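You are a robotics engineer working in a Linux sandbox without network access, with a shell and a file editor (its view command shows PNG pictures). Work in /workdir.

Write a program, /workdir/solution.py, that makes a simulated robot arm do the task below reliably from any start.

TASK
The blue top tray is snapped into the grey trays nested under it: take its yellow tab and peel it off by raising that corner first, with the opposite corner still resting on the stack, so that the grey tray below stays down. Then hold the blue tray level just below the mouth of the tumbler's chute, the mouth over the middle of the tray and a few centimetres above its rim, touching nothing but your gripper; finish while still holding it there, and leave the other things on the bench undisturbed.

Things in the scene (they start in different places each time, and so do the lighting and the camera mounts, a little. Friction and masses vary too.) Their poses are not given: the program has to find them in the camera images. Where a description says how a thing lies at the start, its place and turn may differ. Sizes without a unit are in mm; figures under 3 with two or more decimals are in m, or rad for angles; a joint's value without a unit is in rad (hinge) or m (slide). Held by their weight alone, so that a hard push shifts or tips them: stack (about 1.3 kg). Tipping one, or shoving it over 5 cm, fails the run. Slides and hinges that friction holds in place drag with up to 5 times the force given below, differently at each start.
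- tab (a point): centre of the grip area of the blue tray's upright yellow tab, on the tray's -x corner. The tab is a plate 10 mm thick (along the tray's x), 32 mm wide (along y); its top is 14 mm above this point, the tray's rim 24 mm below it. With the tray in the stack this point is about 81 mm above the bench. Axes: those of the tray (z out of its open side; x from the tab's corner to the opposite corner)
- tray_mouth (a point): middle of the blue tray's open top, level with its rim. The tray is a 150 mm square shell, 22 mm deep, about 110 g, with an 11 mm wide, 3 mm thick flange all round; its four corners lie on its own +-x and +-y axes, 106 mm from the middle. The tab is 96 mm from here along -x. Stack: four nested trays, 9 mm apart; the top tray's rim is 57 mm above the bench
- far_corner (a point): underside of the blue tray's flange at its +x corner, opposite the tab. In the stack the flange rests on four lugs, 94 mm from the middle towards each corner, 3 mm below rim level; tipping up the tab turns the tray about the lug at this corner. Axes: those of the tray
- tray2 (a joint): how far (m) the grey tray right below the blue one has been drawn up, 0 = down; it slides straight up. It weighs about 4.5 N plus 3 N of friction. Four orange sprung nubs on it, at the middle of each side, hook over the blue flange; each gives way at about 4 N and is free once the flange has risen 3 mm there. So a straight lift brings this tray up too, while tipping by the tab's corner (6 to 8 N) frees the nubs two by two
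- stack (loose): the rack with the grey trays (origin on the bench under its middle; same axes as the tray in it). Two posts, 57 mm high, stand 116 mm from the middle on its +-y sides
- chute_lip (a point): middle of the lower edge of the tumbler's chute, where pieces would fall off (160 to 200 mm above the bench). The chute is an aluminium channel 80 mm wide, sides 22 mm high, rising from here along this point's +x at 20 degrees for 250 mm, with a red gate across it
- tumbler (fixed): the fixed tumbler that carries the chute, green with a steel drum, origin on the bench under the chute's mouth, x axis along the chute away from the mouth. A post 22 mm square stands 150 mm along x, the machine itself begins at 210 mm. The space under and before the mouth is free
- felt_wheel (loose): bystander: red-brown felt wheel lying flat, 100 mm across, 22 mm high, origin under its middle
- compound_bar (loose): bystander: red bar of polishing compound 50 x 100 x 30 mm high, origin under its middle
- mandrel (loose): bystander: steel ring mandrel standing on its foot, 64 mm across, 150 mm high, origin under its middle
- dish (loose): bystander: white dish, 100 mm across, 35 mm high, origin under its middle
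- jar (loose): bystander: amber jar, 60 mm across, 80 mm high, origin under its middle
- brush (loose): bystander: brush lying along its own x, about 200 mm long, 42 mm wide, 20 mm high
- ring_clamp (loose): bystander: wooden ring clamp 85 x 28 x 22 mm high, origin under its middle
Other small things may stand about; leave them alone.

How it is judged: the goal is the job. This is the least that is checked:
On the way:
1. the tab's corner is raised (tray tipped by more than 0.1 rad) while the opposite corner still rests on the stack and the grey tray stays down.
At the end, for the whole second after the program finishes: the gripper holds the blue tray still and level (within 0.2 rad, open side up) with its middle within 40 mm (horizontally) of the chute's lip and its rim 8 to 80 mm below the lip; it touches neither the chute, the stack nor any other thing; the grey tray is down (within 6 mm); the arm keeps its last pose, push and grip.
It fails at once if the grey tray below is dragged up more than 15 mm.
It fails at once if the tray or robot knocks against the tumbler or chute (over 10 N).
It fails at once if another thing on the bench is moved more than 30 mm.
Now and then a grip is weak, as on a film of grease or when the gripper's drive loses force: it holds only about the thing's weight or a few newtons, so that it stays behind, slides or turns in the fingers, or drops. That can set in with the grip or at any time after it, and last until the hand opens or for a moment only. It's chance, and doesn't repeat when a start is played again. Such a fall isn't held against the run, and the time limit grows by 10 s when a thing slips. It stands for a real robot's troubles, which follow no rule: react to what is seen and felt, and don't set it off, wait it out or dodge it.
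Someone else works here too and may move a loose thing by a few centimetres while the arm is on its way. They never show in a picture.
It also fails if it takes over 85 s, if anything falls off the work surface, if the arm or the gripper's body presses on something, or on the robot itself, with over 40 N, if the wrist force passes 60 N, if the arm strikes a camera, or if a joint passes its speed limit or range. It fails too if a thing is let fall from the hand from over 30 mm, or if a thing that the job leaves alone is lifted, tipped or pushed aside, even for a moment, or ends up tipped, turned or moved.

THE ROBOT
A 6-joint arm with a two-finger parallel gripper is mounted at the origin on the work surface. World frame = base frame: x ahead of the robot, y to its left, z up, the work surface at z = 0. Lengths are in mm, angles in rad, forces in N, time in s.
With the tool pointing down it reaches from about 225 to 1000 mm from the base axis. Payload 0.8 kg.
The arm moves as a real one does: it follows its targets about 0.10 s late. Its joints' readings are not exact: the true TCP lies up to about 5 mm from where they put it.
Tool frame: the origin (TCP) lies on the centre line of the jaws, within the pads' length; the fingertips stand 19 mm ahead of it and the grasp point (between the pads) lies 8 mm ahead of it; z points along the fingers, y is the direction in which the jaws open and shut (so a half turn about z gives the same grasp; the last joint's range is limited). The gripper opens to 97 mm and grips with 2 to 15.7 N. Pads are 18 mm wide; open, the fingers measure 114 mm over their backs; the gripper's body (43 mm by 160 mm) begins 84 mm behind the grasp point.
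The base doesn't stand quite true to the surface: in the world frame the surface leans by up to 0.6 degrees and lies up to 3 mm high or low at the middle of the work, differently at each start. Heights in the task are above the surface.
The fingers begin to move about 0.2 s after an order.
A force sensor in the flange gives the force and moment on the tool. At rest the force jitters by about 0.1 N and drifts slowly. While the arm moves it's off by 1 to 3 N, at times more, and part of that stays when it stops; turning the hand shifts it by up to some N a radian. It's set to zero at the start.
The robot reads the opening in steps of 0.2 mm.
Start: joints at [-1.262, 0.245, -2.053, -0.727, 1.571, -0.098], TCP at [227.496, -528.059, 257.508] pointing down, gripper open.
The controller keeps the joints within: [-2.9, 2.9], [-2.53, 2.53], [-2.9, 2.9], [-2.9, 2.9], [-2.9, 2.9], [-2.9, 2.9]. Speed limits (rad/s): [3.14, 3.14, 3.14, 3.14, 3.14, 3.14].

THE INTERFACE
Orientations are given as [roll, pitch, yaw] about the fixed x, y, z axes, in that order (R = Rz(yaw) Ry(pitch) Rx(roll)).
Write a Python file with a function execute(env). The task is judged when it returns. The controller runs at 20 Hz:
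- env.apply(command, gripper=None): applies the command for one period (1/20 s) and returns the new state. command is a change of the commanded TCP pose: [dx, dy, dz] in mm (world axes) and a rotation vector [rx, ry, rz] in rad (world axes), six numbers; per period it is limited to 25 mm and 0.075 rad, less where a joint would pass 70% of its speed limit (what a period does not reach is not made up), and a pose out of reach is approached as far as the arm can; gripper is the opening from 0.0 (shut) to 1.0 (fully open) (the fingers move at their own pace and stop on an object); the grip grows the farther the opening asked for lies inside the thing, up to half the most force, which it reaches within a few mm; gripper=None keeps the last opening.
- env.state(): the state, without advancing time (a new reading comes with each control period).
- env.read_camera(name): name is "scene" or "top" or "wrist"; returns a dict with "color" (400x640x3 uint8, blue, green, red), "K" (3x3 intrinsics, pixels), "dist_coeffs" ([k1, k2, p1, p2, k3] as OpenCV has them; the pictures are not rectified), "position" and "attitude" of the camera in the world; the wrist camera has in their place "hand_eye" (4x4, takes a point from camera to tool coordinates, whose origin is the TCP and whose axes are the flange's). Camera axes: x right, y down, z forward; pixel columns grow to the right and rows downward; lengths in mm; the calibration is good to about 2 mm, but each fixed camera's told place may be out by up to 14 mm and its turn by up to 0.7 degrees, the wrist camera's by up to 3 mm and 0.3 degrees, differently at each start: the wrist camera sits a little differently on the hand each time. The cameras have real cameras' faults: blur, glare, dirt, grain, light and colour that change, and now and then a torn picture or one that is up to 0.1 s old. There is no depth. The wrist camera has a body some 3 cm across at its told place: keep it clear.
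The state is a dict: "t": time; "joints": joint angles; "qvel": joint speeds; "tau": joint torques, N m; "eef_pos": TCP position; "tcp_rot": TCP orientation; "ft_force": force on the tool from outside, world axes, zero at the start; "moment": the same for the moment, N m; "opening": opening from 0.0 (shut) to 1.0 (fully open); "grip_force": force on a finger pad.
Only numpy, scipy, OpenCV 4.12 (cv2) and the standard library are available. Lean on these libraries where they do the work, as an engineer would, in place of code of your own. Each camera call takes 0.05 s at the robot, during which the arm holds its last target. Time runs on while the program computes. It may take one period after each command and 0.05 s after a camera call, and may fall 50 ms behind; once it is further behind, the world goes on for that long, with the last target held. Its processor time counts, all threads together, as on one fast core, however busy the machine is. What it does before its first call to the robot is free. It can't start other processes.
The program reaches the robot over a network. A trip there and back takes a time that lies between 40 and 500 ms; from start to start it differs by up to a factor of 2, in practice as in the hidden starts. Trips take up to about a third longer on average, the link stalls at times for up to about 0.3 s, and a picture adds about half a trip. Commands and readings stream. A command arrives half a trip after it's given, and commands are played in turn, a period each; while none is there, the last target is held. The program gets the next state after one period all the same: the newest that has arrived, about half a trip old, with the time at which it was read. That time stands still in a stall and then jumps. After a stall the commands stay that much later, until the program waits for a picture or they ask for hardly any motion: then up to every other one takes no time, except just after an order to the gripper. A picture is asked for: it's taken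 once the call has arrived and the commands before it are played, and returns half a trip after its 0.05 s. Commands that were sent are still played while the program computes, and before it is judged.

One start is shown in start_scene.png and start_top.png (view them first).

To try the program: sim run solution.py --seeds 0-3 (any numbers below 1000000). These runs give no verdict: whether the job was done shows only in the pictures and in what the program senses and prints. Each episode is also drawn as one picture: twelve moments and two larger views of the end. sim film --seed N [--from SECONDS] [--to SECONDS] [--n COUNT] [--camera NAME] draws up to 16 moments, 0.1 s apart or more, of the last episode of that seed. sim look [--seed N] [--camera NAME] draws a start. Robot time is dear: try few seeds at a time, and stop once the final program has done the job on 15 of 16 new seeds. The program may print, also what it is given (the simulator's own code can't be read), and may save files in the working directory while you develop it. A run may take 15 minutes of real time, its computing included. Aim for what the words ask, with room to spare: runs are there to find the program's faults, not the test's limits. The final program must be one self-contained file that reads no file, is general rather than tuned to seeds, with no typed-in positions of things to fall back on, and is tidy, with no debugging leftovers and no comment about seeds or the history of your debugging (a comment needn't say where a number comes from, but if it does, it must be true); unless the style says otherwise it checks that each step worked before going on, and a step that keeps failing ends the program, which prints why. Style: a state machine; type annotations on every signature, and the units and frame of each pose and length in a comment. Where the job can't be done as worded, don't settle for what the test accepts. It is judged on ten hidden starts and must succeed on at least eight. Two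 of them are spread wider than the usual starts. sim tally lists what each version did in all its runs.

View /workdir/start_scene.png

View /workdir/start_top.png

```bash
cd /workdir; ls -la; sim --help; sim run --help; sim look --help; sim film --help; nproc; python3 -V
```

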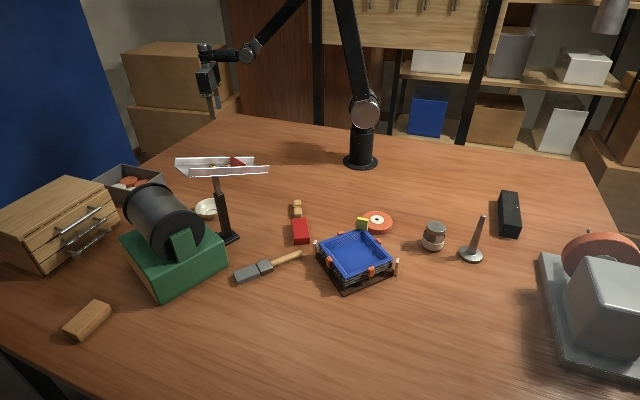

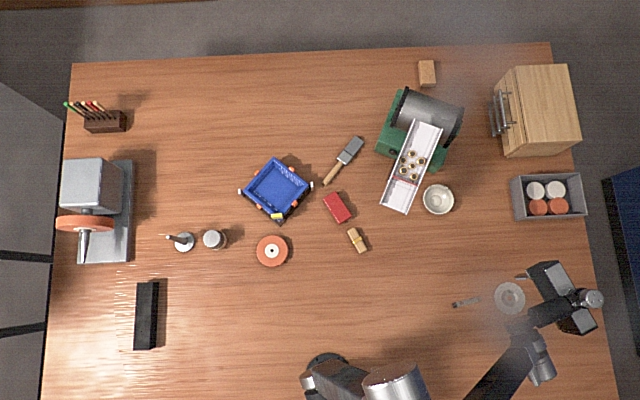

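```text
total 724
drwxr-xr-x  3 agent agent   4096 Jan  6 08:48 .
drwxr-xr-x 23 root  root    4096 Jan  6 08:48 ..
drwxr-xr-x  2 agent agent   4096 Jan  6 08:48 pics
-rw-r--r--  1 agent agent 310250 Jan  1  1970 start_scene.png
-rw-r--r--  1 agent agent 417577 Jan  1  1970 start_top.png
usage: sim [-h] {run,look,film,tally} ...

positional arguments:
  {run,look,film,tally}

options:
  -h, --help            show this help message and exit
usage: sim run [-h] [--seeds SEEDS] [--film] program

positional arguments:
  program

options:
  -h, --help     show this help message and exit
  --seeds SEEDS
  --film
usage: sim look [-h] [--seed SEED] [--camera CAMERA]

options:
  -h, --help       show this help message and exit
  --seed SEED
  --camera CAMERA
usage: sim film [-h] [--seed SEED] [--from START] [--to STOP] [--n N]
                [--camera CAMERA]

options:
  -h, --help       show this help message and exit
  --seed SEED
  --from START
  --to STOP
  --n N
  --camera CAMERA
4
Python 3.13.15
```

```bash
cd /workdir; for s in 0 1 2 3 4 5 6 7; do sim look --seed $s --camera top; done; sim look --seed 0 --camera wrist; sim look --seed 0; ls pics; sim tally
```

```text
picture: /workdir/pics/look_1.png
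picture: /workdir/pics/look_2.png
picture: /workdir/pics/look_3.png
picture: /workdir/pics/look_4.png
picture: /workdir/pics/look_5.png
picture: /workdir/pics/look_6.png
picture: /workdir/pics/look_7.png
picture: /workdir/pics/look_8.png
picture: /workdir/pics/look_9.png
picture: /workdir/pics/look_10.png
look_1.png
look_10.png
look_2.png
look_3.png
look_4.png
look_5.png
look_6.png
look_7.png
look_8.png
look_9.png
no runs yet
```

```bash
cd /workdir; python3 -c "
import cv2,numpy as np
im=[cv2.imread(f'pics/look_{i}.png') for i in range(1,11)]
print([i.shape for i in im])
cv2.imwrite('m.png',np.vstack([np.hstack(im[i:i+2]) for i in range(0,10,2)]))"
```

View /workdir/m.png

```text
[(400, 640, 3), (400, 640, 3), (400, 640, 3), (400, 640, 3), (400, 640, 3), (400, 640, 3), (400, 640, 3), (400, 640, 3), (400, 640, 3), (400, 640, 3)]
```

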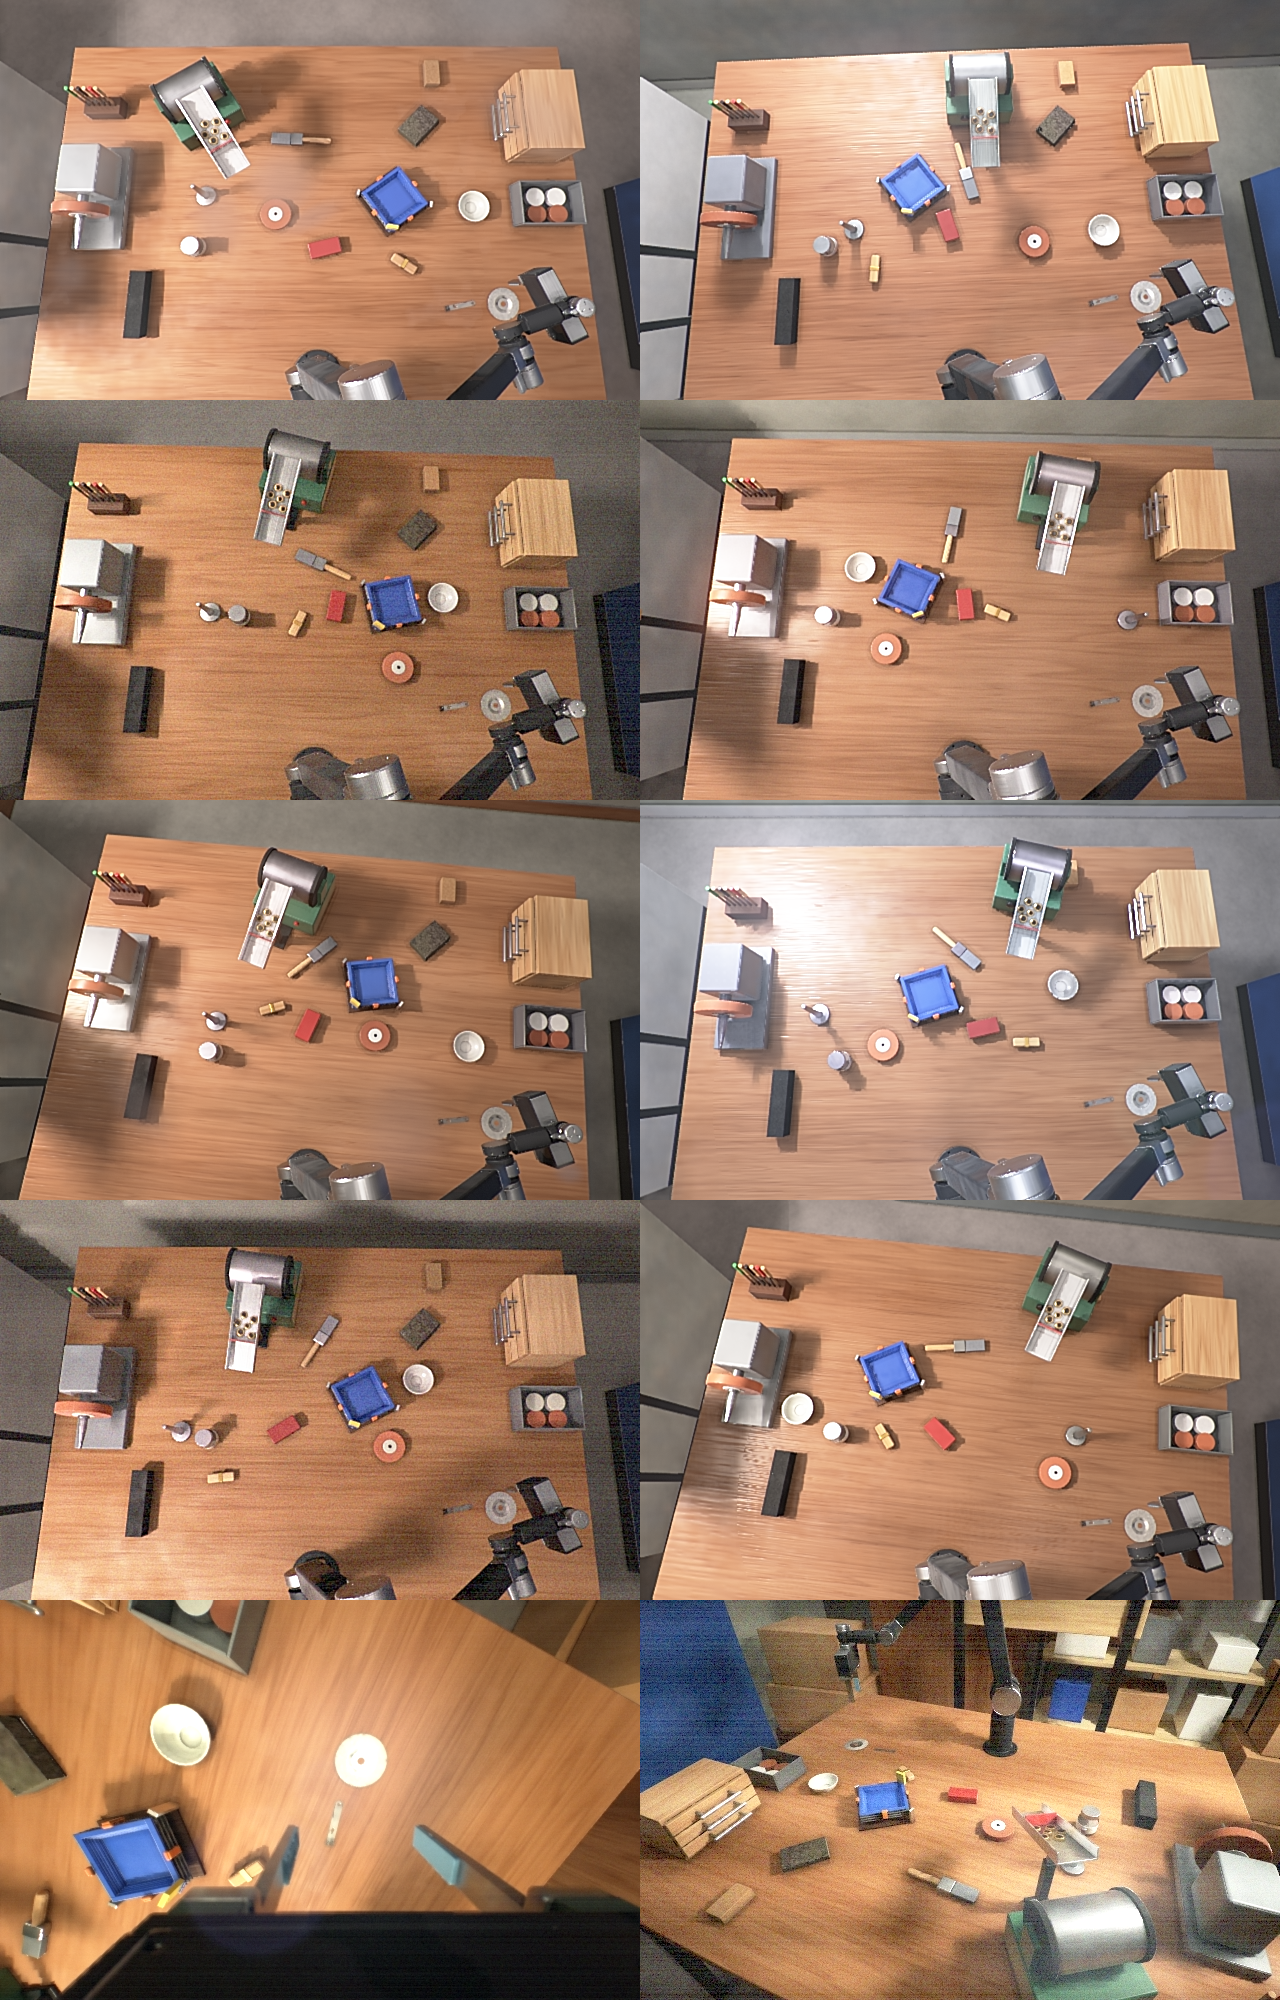

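```bash
cd /workdir; mkdir -p d; cat > probe.py <<'E'
import numpy as np, pickle, time
def execute(env):
    np.set_printoptions(precision=4,suppress=True)
    s=env.state(); print(s)
    o={}
    for n in ('top','scene','wrist'):
        c=env.read_camera(n); o[n]=c
        print(n,{k:v for k,v in c.items() if k!='color'}, env.state()['t'])
    import os; print(os.getcwd())
    pickle.dump(o,open('d/p0.pkl','wb'))
    for i in range(30):
        s=env.apply([5,0,0,0,0,0] if i<10 else [0]*6); print(i,s['t'],s['eef_pos'],s['joints'],s['ft_force'])
E
sim run probe.py --seeds 0
```

```text
seed 0: ran (3.91 s)
  peaks (forces smoothed over 0.04 s; joint_speed as a share of its limit): {'wrist_N': 0.59, 'joint_speed': 0.06}
  printed:
    {'t': 0.0, 'joints': array([-1.2624,  0.2458, -2.0532, -0.7262,  1.5708, -0.0984]), 'qvel': array([ 0.0006, -0.0004, -0.0012, -0.0004, -0.0009, -0.0004]), 'tau': array([ -0.0214, -13.5861,   7.9985,  -1.5082,  -0.005 ,   0.008 ]), 'eef_pos': array([ 227.3508, -527.6063,  256.729 ]), 'tcp_rot': array([-3.1414,  0.0021, -1.164 ]), 'ft_force': array([0., 0., 0.]), 'moment': array([-0.    , -0.0004,  0.0002]), 'grip_force': 0.0, 'opening': 1.000890637945319}
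    top {'K': array([[390.05,   0.  , 321.43],
           [  0.  , 389.66, 200.47],
           [  0.  ,   0.  ,   1.  ]]), 'dist_coeffs': array([-0.0533,  0.0613,  0.0001,  0.0002, -0.0203]), 'position': array([ 299.3042,  -17.3723, 1261.0756]), 'attitude': array([-2.9465,  0.0045, -1.5838])} 0.2417
    scene {'K': array([[339.25,   0.  , 316.53],
           [  0.  , 338.33, 192.51],
           [  0.  ,   0.  ,   1.  ]]), 'dist_coeffs': array([ 0.057, -0.05 ,  0.   ,  0.   ,  0.   ]), 'position': array([1248.6626,  279.8068,  758.9713]), 'attitude': array([-2.2326, -0.0188,  1.9412])} 0.5667
    wrist {'K': array([[195.5133,   0.    , 325.2867],
           [  0.    , 195.5467, 200.4933],
           [  0.    ,   0.    ,   1.    ]]), 'dist_coeffs': array([0., 0., 0., 0., 0.]), 'hand_eye': array([[  -0.0003,   -0.969 ,   -0.2472,   67.1935],
           [   1.    ,   -0.0005,    0.0004,  -23.693 ],
           [  -0.0005,   -0.2472,    0.969 , -134.3302],
           [   0.    ,    0.    ,    0.    ,    1.    ]])} 0.9083
    /workdir
    0 0.9417 [ 227.3507 -527.6022  256.7235] [-1.2624  0.2458 -2.0532 -0.7262  1.5708 -0.0984] [-0.0738 -0.3735  0.0619]
    1 1.0 [ 227.3512 -527.6005  256.7246] [-1.2624  0.2458 -2.0532 -0.7262  1.5708 -0.0984] [ 0.0757 -0.0375 -0.1256]
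    2 1.05 [ 227.3512 -527.5988  256.7221] [-1.2624  0.2458 -2.0532 -0.7262  1.5708 -0.0984] [-0.0798 -0.2211 -0.0978]
    3 1.1083 [ 227.3518 -527.5986  256.7235] [-1.2624  0.2458 -2.0532 -0.7262  1.5708 -0.0984] [ 0.1668 -0.0426 -0.0791]
    4 1.1417 [ 227.3508 -527.5999  256.7211] [-1.2624  0.2458 -2.0532 -0.7262  1.5708 -0.0984] [ 0.0837 -0.0295 -0.097 ]
    5 1.1917 [ 228.2192 -527.2263  256.7234] [-1.2607  0.2458 -2.0532 -0.7261  1.5707 -0.095 ] [-0.6098  0.0678 -0.2   ]
    6 1.25 [ 231.8828 -526.8052  257.2552] [-1.2544  0.2467 -2.0509 -0.7261  1.5708 -0.0878] [-0.8416  0.0295 -0.0971]
    7 1.3 [ 235.9881 -527.0002  257.7951] [-1.2477  0.2489 -2.0465 -0.7251  1.5708 -0.081 ] [-1.7086 -0.0374 -0.185 ]
    8 1.3333 [ 239.1827 -527.2069  258.0234] [-1.2426  0.2512 -2.0429 -0.724   1.5708 -0.076 ] [-1.5608  0.3625 -0.3399]
    9 1.3917 [ 245.2943 -527.5744  258.1691] [-1.2328  0.2559 -2.036  -0.7221  1.5708 -0.0667] [-0.5509  1.0977 -0.9256]
    10 1.45 [ 251.6178 -527.7927  258.0647] [-1.2227  0.261  -2.029  -0.7202  1.5708 -0.0573] [-0.4363 -0.8052 -0.2711]
    11 1.4833 [ 255.2199 -527.8487  257.9429] [-1.2169  0.264  -2.0251 -0.7191  1.5708 -0.0518] [-0.3984  0.3235  0.0561]
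    12 1.5583 [ 263.1957 -527.8932  257.6912] [-1.2042  0.2705 -2.0165 -0.7165  1.5708 -0.0398] [-1.2913  0.5851 -0.1755]
    13 1.5917 [ 266.6856 -527.8975  257.6105] [-1.1987  0.2733 -2.0126 -0.7153  1.5708 -0.0344] [-0.6588  1.0105  0.2257]
    14 1.65 [ 272.6827 -527.9135  257.5235] [-1.1892  0.2781 -2.006  -0.7134  1.5709 -0.0255] [0.7267 1.117  0.1015]
    15 1.6917 [ 275.8745 -527.9887  257.4779] [-1.1843  0.2808 -2.0023 -0.7125  1.5709 -0.0216] [-0.1372 -0.1581 -0.6776]
    16 1.75 [ 277.7617 -527.9801  257.3491] [-1.1813  0.2825 -2.0002 -0.7119  1.5708 -0.019 ] [ 0.4083  0.5578 -0.9182]
    17 1.8083 [ 278.0215 -527.8749  257.271 ] [-1.1808  0.2827 -2.     -0.7117  1.5708 -0.0181] [-0.0638  0.4453 -0.6608]
    18 1.8417 [ 278.0155 -527.8748  257.2673] [-1.1809  0.2827 -2.     -0.7116  1.5708 -0.0179] [-0.2455  0.2506 -0.6017]
    19 1.9 [ 278.0207 -527.8736  257.2695] [-1.1808  0.2827 -2.     -0.7116  1.5708 -0.0178] [ 0.046   0.5    -0.6414]
    20 1.95 [ 278.014  -527.8766  257.2715] [-1.1809  0.2827 -2.     -0.7116  1.5708 -0.0178] [ 0.1736  0.3991 -0.5181]
    21 1.9833 [ 278.0142 -527.8745  257.2684] [-1.1809  0.2827 -2.     -0.7116  1.5708 -0.0178] [ 0.0462  0.1526 -0.7147]
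    22 2.0583 [ 278.0124 -527.8779  257.2674] [-1.1809  0.2827 -2.     -0.7116  1.5708 -0.0177] [-0.0106  0.4609 -0.6297]
    23 2.1 [ 278.0095 -527.8758  257.2701] [-1.1809  0.2827 -2.     -0.7116  1.5708 -0.0177] [-0.0366  0.2781 -0.6705]
    24 2.1583 [ 278.0167 -527.8748  257.2684] [-1.1808  0.2827 -2.     -0.7116  1.5708 -0.0177] [-0.2042  0.526  -0.7101]
    25 2.2 [ 278.0145 -527.8753  257.2683] [-1.1809  0.2827 -2.     -0.7116  1.5708 -0.0177] [-0.2098  0.3862 -0.7771]
    26 2.25 [ 278.0127 -527.8751  257.2679] [-1.1809  0.2827 -2.     -0.7116  1.5708 -0.0177] [-0.2258  0.5103 -0.8302]
    27 2.2917 [ 278.0132 -527.8803  257.2712] [-1.1809  0.2827 -2.     -0.7117  1.5708 -0.0178] [-0.2982  0.5996 -0.878 ]
    28 2.35 [ 278.0171 -527.875   257.2696] [-1.1809  0.2827 -2.     -0.7116  1.5708 -0.0177] [-0.0653  0.2365 -0.4808]
    29 2.4 [ 278.0104 -527.8755  257.2634] [-1.1809  0.2827 -2.     -0.7116  1.5708 -0.0177] [-0.0916  0.5984 -0.6836]
seed 0 drawn, picture: /workdir/pics/film_1_0.png
1 run
```

```bash
cd /workdir; python3 -c "
import cv2,numpy as np
im=[cv2.imread(f'pics/look_{i}.png') for i in range(1,9)]
c=[(200,115),(340,105),(290,85),(420,110),(280,105),(390,95),(255,110),(420,100)]
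t=[cv2.resize(i[y-75:y+75,x-60:x+60],None,fx=4,fy=4,interpolation=cv2.INTER_CUBIC) for i,(x,y) in zip(im,c)]
cv2.imwrite('m.png',np.vstack([np.hstack(t[:4]),np.hstack(t[4:])]))
import pickle
from scipy.spatial.transform import Rotation as R
o=pickle.load(open('d/p0.pkl','rb'))['top']
def bp(u,v,z):
    n=cv2.undistortPoints(np.array([[[u,v]]],float),o['K'],o['dist_coeffs']).ravel();d=R.from_euler('xyz',o['attitude']).apply([*n,1]);return o['position']+d*(z-o['position'][2])/d[2]
print(bp(394,198,57),bp(389,227,90),bp(238,173,180),bp(193,93,265),bp(205,195,0))
"
```

View /workdir/m.png

```text
[ 542.07923687 -243.97653645   57.        ] [ 446.13773861 -218.27178604   90.        ] [596.91894354 223.57616354 180.        ] [806.16683078 337.84814665 265.        ] [572.49364647 371.84124835   0.        ]
```

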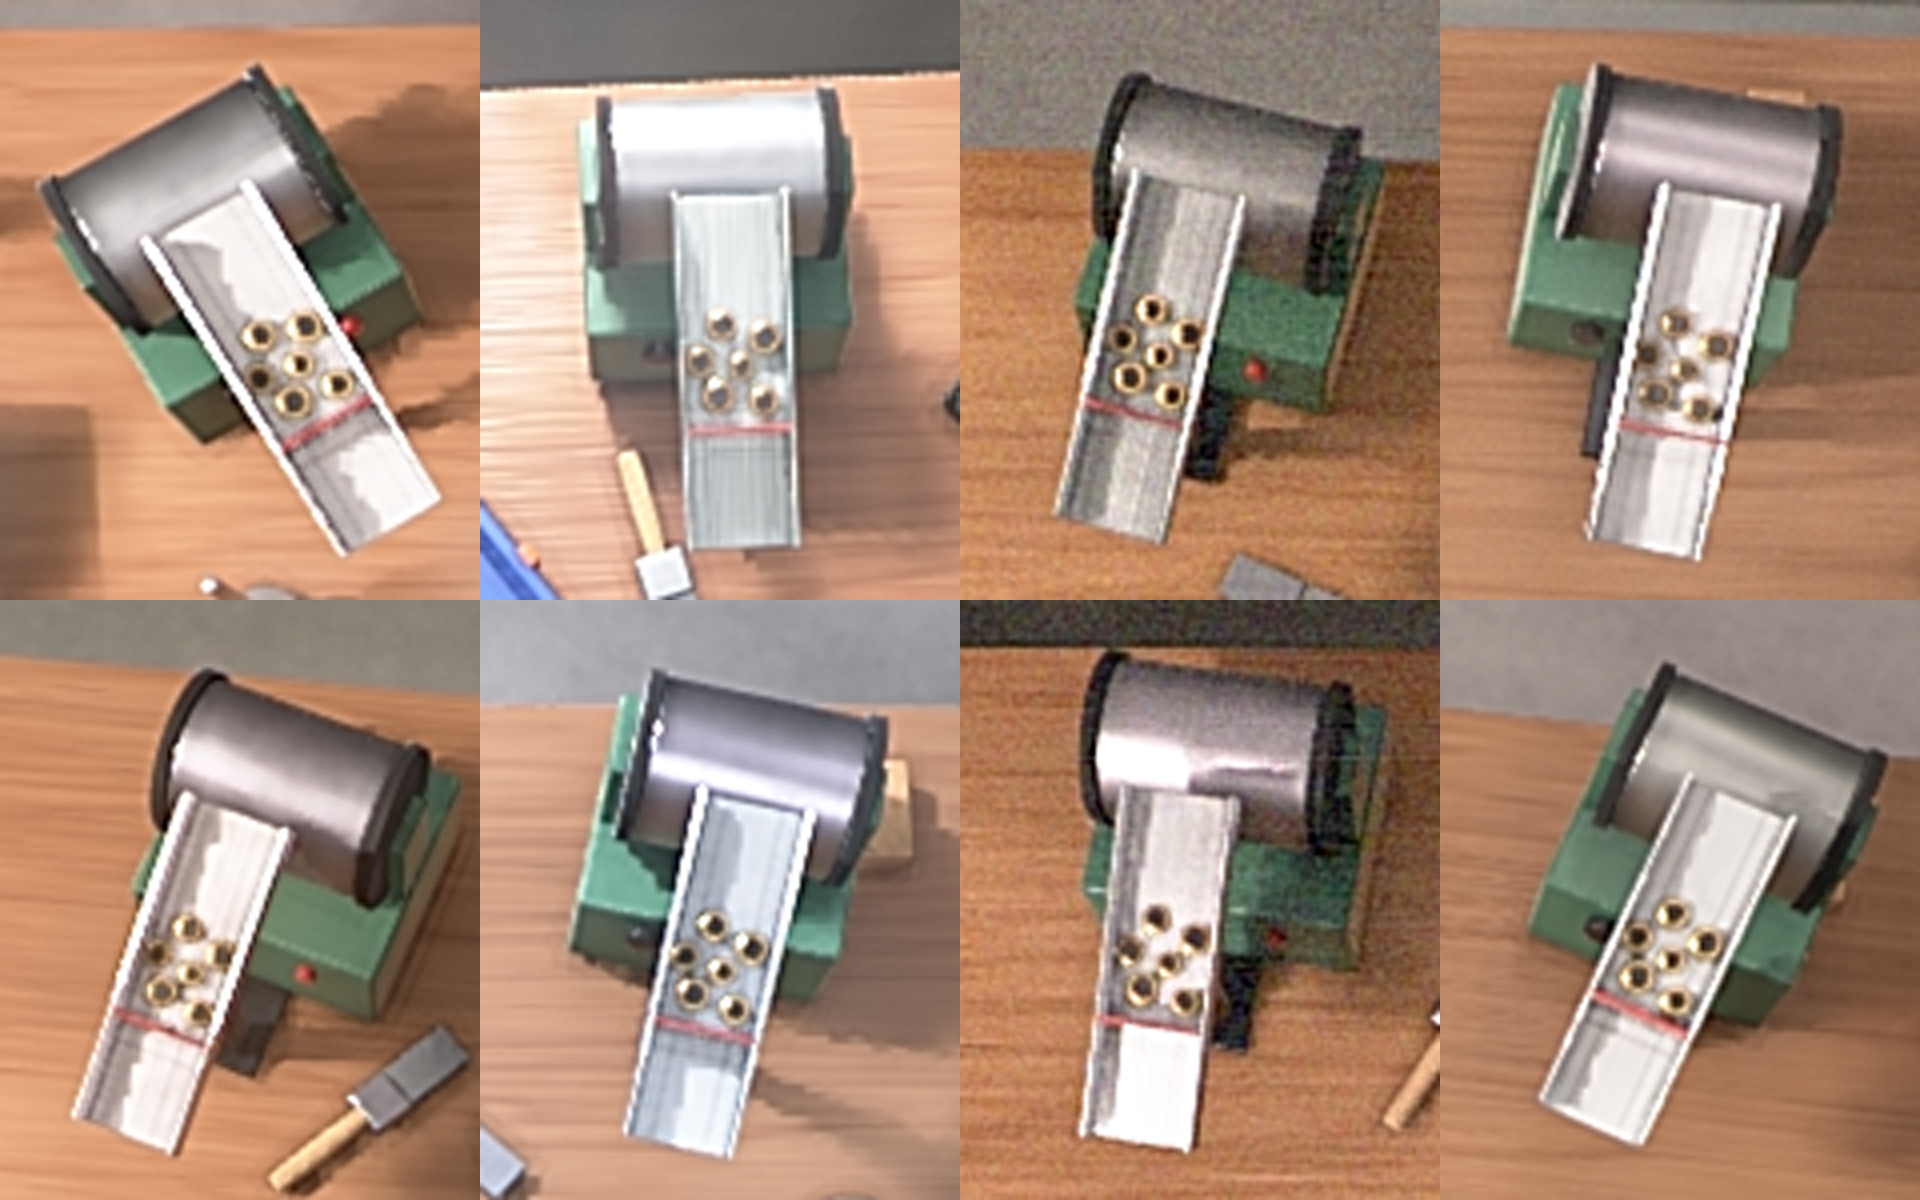

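```bash
cd /workdir; cat > probe.py <<'E'
import numpy as np, pickle, time
from scipy.spatial.transform import Rotation as R
def execute(env):
    np.set_printoptions(precision=3,suppress=True)
    s=env.state(); P=[s['eef_pos'].copy(),R.from_euler('xyz',s['tcp_rot'])]
    shots=[]
    def move(p,yaw,v=250):
        p=np.array(p,float); r=R.from_euler('xyz',[np.pi,0,yaw]); d=p-P[0]; w=(r*P[1].inv()).as_rotvec()
        n=int(max(np.linalg.norm(d)/v,np.linalg.norm(w)/0.8,0.4)*1.5*20)
        u=np.linspace(0,1,n+1); u=np.diff(u*u*(3-2*u))
        for k in u: env.apply(np.r_[d*k,w*k])
        P[0]=p;P[1]=r
        for i in range(8): s=env.apply([0]*6)
    def shot(n='wrist'):
        c=env.read_camera(n); s=env.apply([0]*6); c['s']=s;c['name']=n; shots.append(c); print(s['t'],s['eef_pos'],P[0],s['tcp_rot'],s['joints'],s['ft_force'])
    shot('top');shot('scene')
    psi=-0.26
    move([500,-230,257],psi-np.pi/2); shot()
    move([446,-218,150],psi-np.pi/2); shot()
    move([446,-218,320],psi-np.pi/2)
    move([520,180,320],0.5-np.pi/2); shot()
    move([520,180,320],0.5); shot()
    move([470,150,220],0.5); shot();shot('top');shot('scene')
    pickle.dump(shots,open('d/p1.pkl','wb'))
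E
sim run probe.py --seeds 0; python3 -c "
import cv2,numpy as np,pickle
s=pickle.load(open('d/p1.pkl','rb'))
im=[cv2.resize(c['color'],None,fx=1.5,fy=1.5,interpolation=cv2.INTER_CUBIC) for c in s[2:8]]
cv2.imwrite('m.png',np.vstack([np.hstack(im[i:i+2]) for i in range(0,6,2)]))"
```

View /workdir/m.png

```text
seed 0: ran (17.39 s)
  peaks (forces smoothed over 0.04 s; joint_speed as a share of its limit): {'wrist_N': 1.14, 'joint_speed': 0.28}
  printed:
    0.2667 [ 227.354 -527.605  256.727] [ 227.351 -527.606  256.729] [-3.141  0.002 -1.164] [-1.262  0.246 -2.053 -0.726  1.571 -0.098] [-0.009 -0.146 -0.035]
    0.6667 [ 227.354 -527.601  256.724] [ 227.351 -527.606  256.729] [-3.141  0.002 -1.164] [-1.262  0.246 -2.053 -0.726  1.571 -0.098] [-0.123  0.094  0.057]
    3.8583 [ 500.    -230.566  257.765] [ 500. -230.  257.] [ 3.141 -0.002 -1.831] [-0.534  0.202 -2.11  -0.742  1.569  1.297] [ 5.275 -3.471 -0.403]
    5.3583 [ 446.365 -218.485  150.396] [ 446. -218.  150.] [ 3.141 -0.002 -1.831] [-0.568  0.339 -2.338 -1.106  1.569  1.263] [ 5.919 -3.279  0.04 ]
    9.9583 [520.066 179.598 320.925] [520. 180. 320.] [-3.142 -0.002 -1.071] [ 0.23   0.112 -2.027 -0.569  1.569  1.301] [-1.291 -0.703 -0.322]
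    13.6833 [520.509 180.148 320.701] [520. 180. 320.] [ 3.141 -0.002  0.501] [ 0.23   0.113 -2.027 -0.571  1.571 -0.271] [-13.339  -9.7    -0.129]
    15.1333 [470.253 149.594 221.023] [470. 150. 220.] [ 3.141 -0.003  0.5  ] [ 0.193  0.17  -2.285 -0.887  1.571 -0.307] [-13.555  -9.425   0.204]
    15.5333 [470.183 149.598 220.822] [470. 150. 220.] [ 3.142 -0.002  0.5  ] [ 0.193  0.17  -2.285 -0.887  1.571 -0.307] [-13.256  -9.763   0.105]
    15.9 [470.185 149.595 220.814] [470. 150. 220.] [-3.142 -0.002  0.5  ] [ 0.193  0.17  -2.285 -0.887  1.571 -0.307] [-13.103  -9.799   0.057]
seed 0 drawn, picture: /workdir/pics/film_2_0.png
1 run
```

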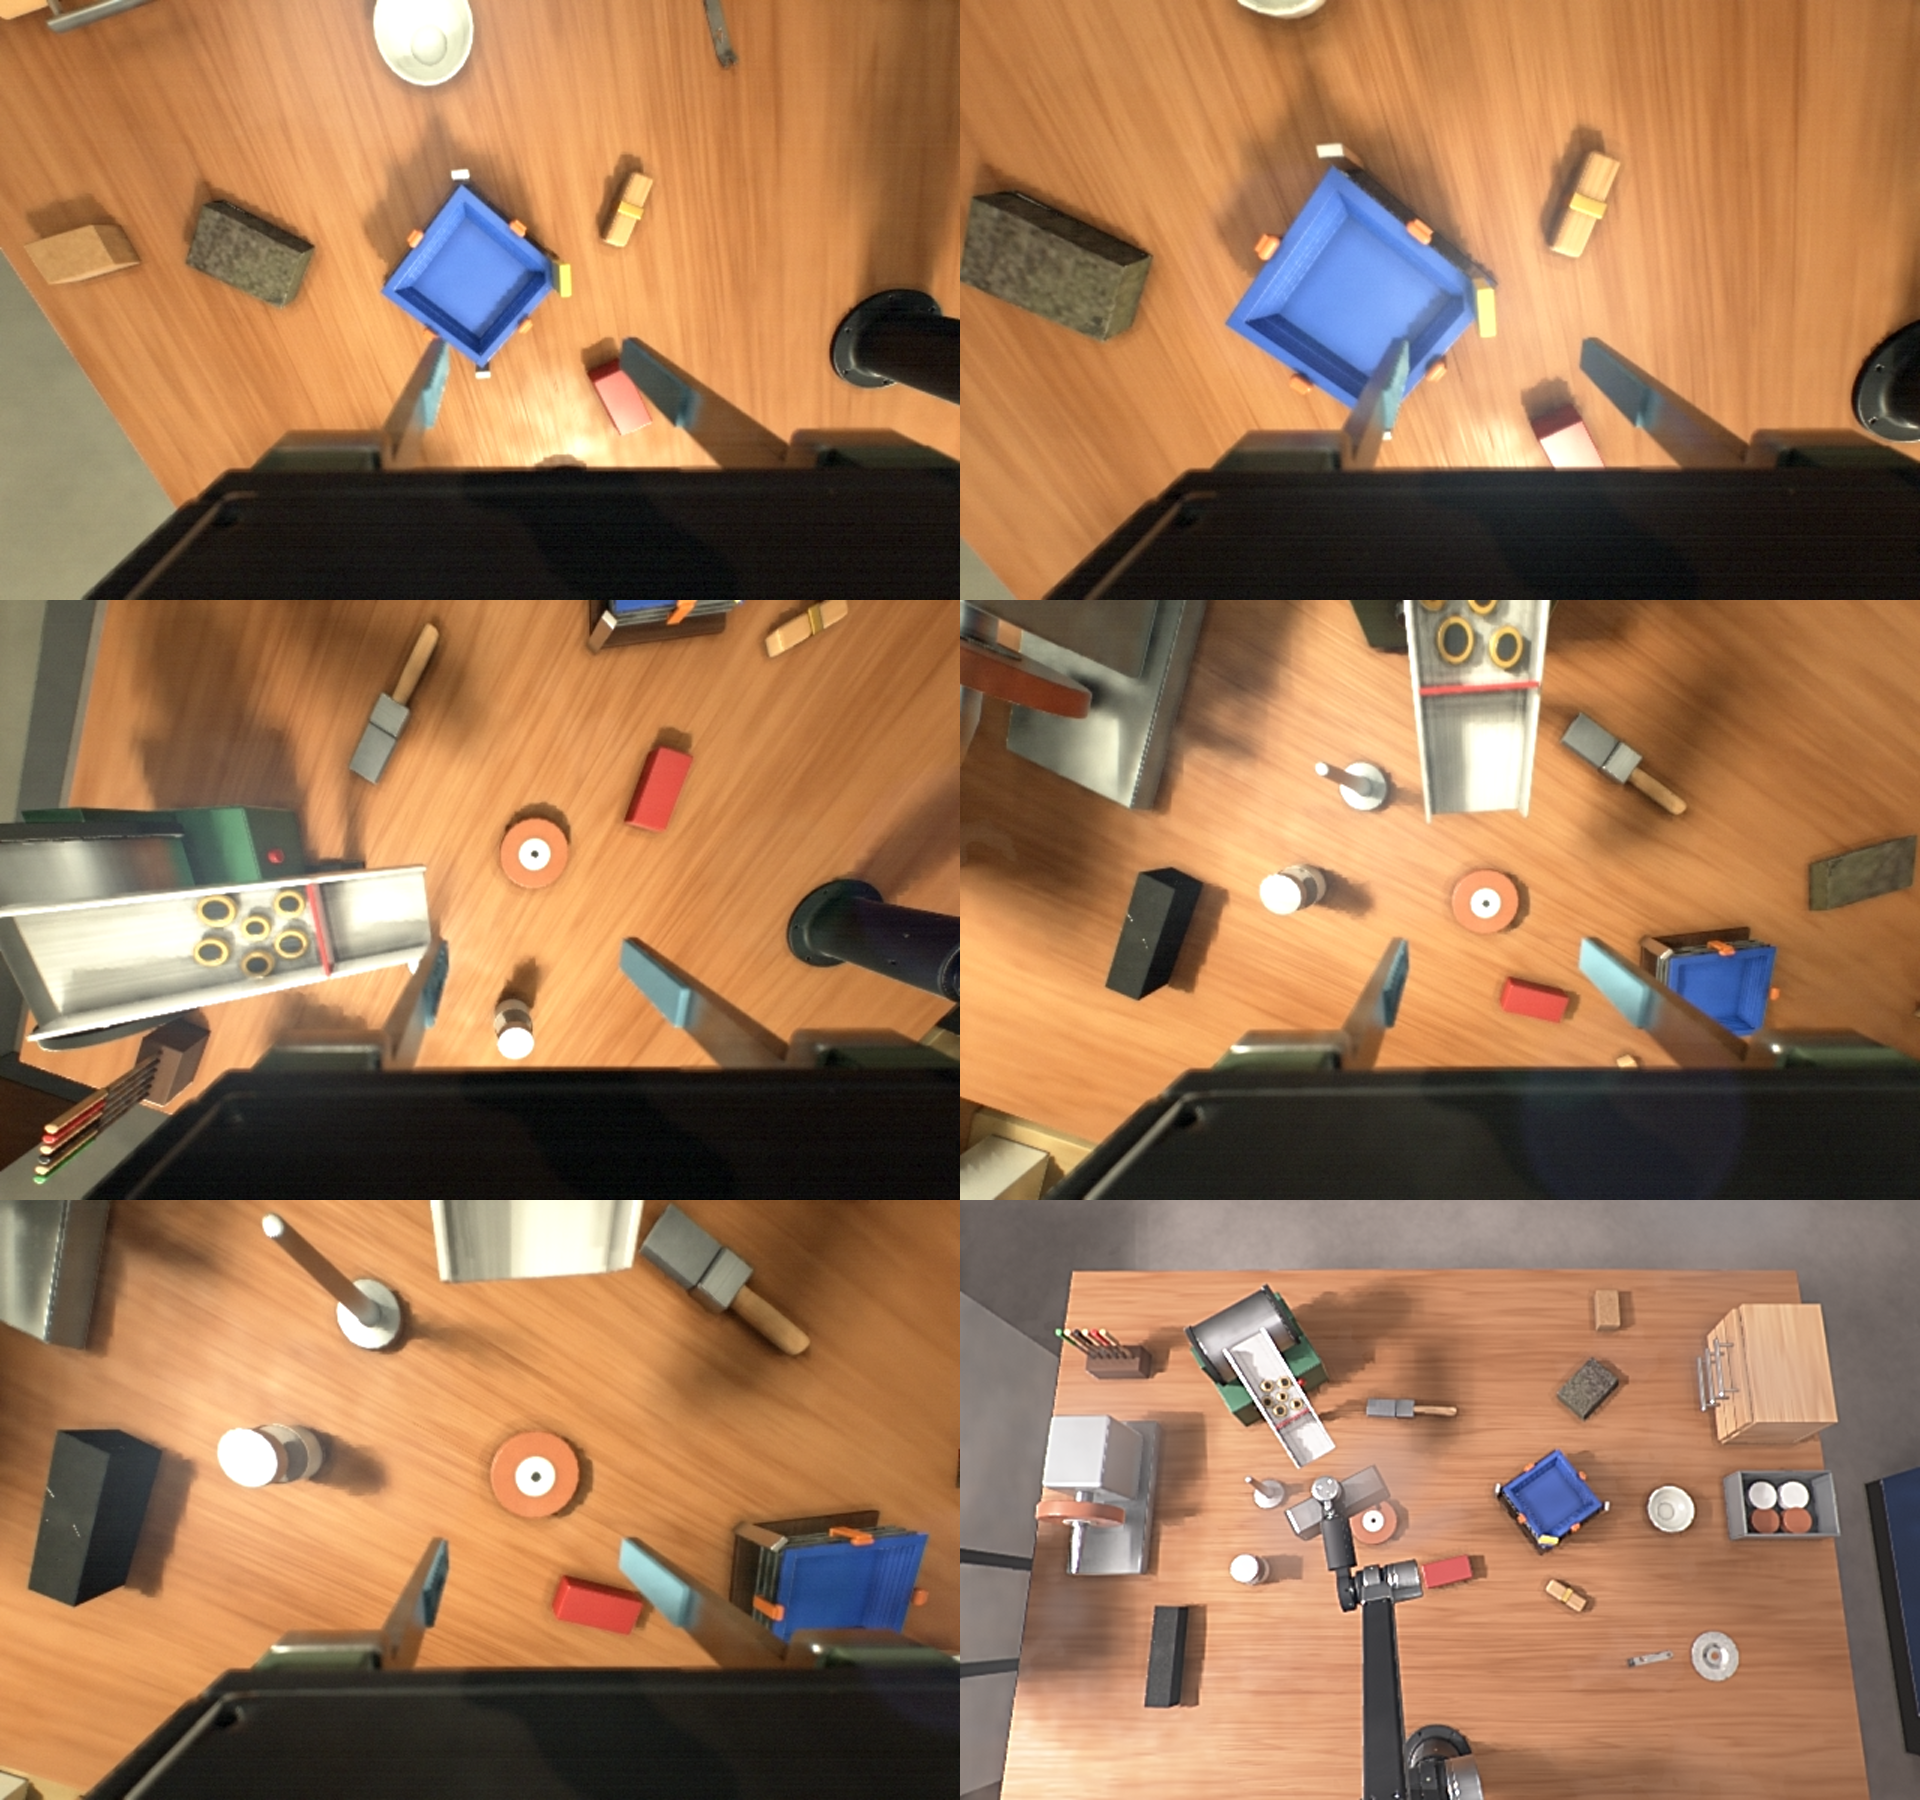

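```bash
cd /workdir; cat > t1.py <<'E'
import cv2,numpy as np,pickle
from scipy.spatial.transform import Rotation as R
s=pickle.load(open('d/p1.pkl','rb'))
def z(i,x,y,w,h,f): return cv2.resize(s[i]['color'][y:y+h,x:x+w],None,fx=f,fy=f,interpolation=cv2.INTER_CUBIC)
cv2.imwrite('m.png',np.vstack([np.hstack([z(4,170,160,160,120,6),z(5,270,40,160,120,6)]),np.hstack([z(3,165,85,240,180,4),z(6,480,200,160,120,6)])]))
for i,pts in ((3,[(260,200),(200,205),(250,150),(260,240),(300,250),(440,260),(350,205),(345,205),(150,100),(320,160)]),):
    for u,v in pts: print(u,v,s[i]['color'][v,u])
E
python3 t1.py; for s in $(seq 8 31); do sim look --seed $s --camera top >/dev/null; done; python3 -c "
import cv2,numpy as np
im=[cv2.imread(f'pics/look_{i}.png')[20:310,110:530] for i in range(11,35)]
cv2.imwrite('m2.png',np.vstack([np.hstack(im[i:i+4]) for i in range(0,24,4)]))"
```

View /workdir/m.png

View /workdir/m2.png

```text
260 200 [242 159 117]
200 205 [247 156 112]
250 150 [237 147 105]
260 240 [208 132  97]
300 250 [220 157 127]
440 260 [102  97  90]
350 205 [173 255 255]
345 205 [168 220 220]
150 100 [ 96 158 225]
320 160 [81 82 90]
```

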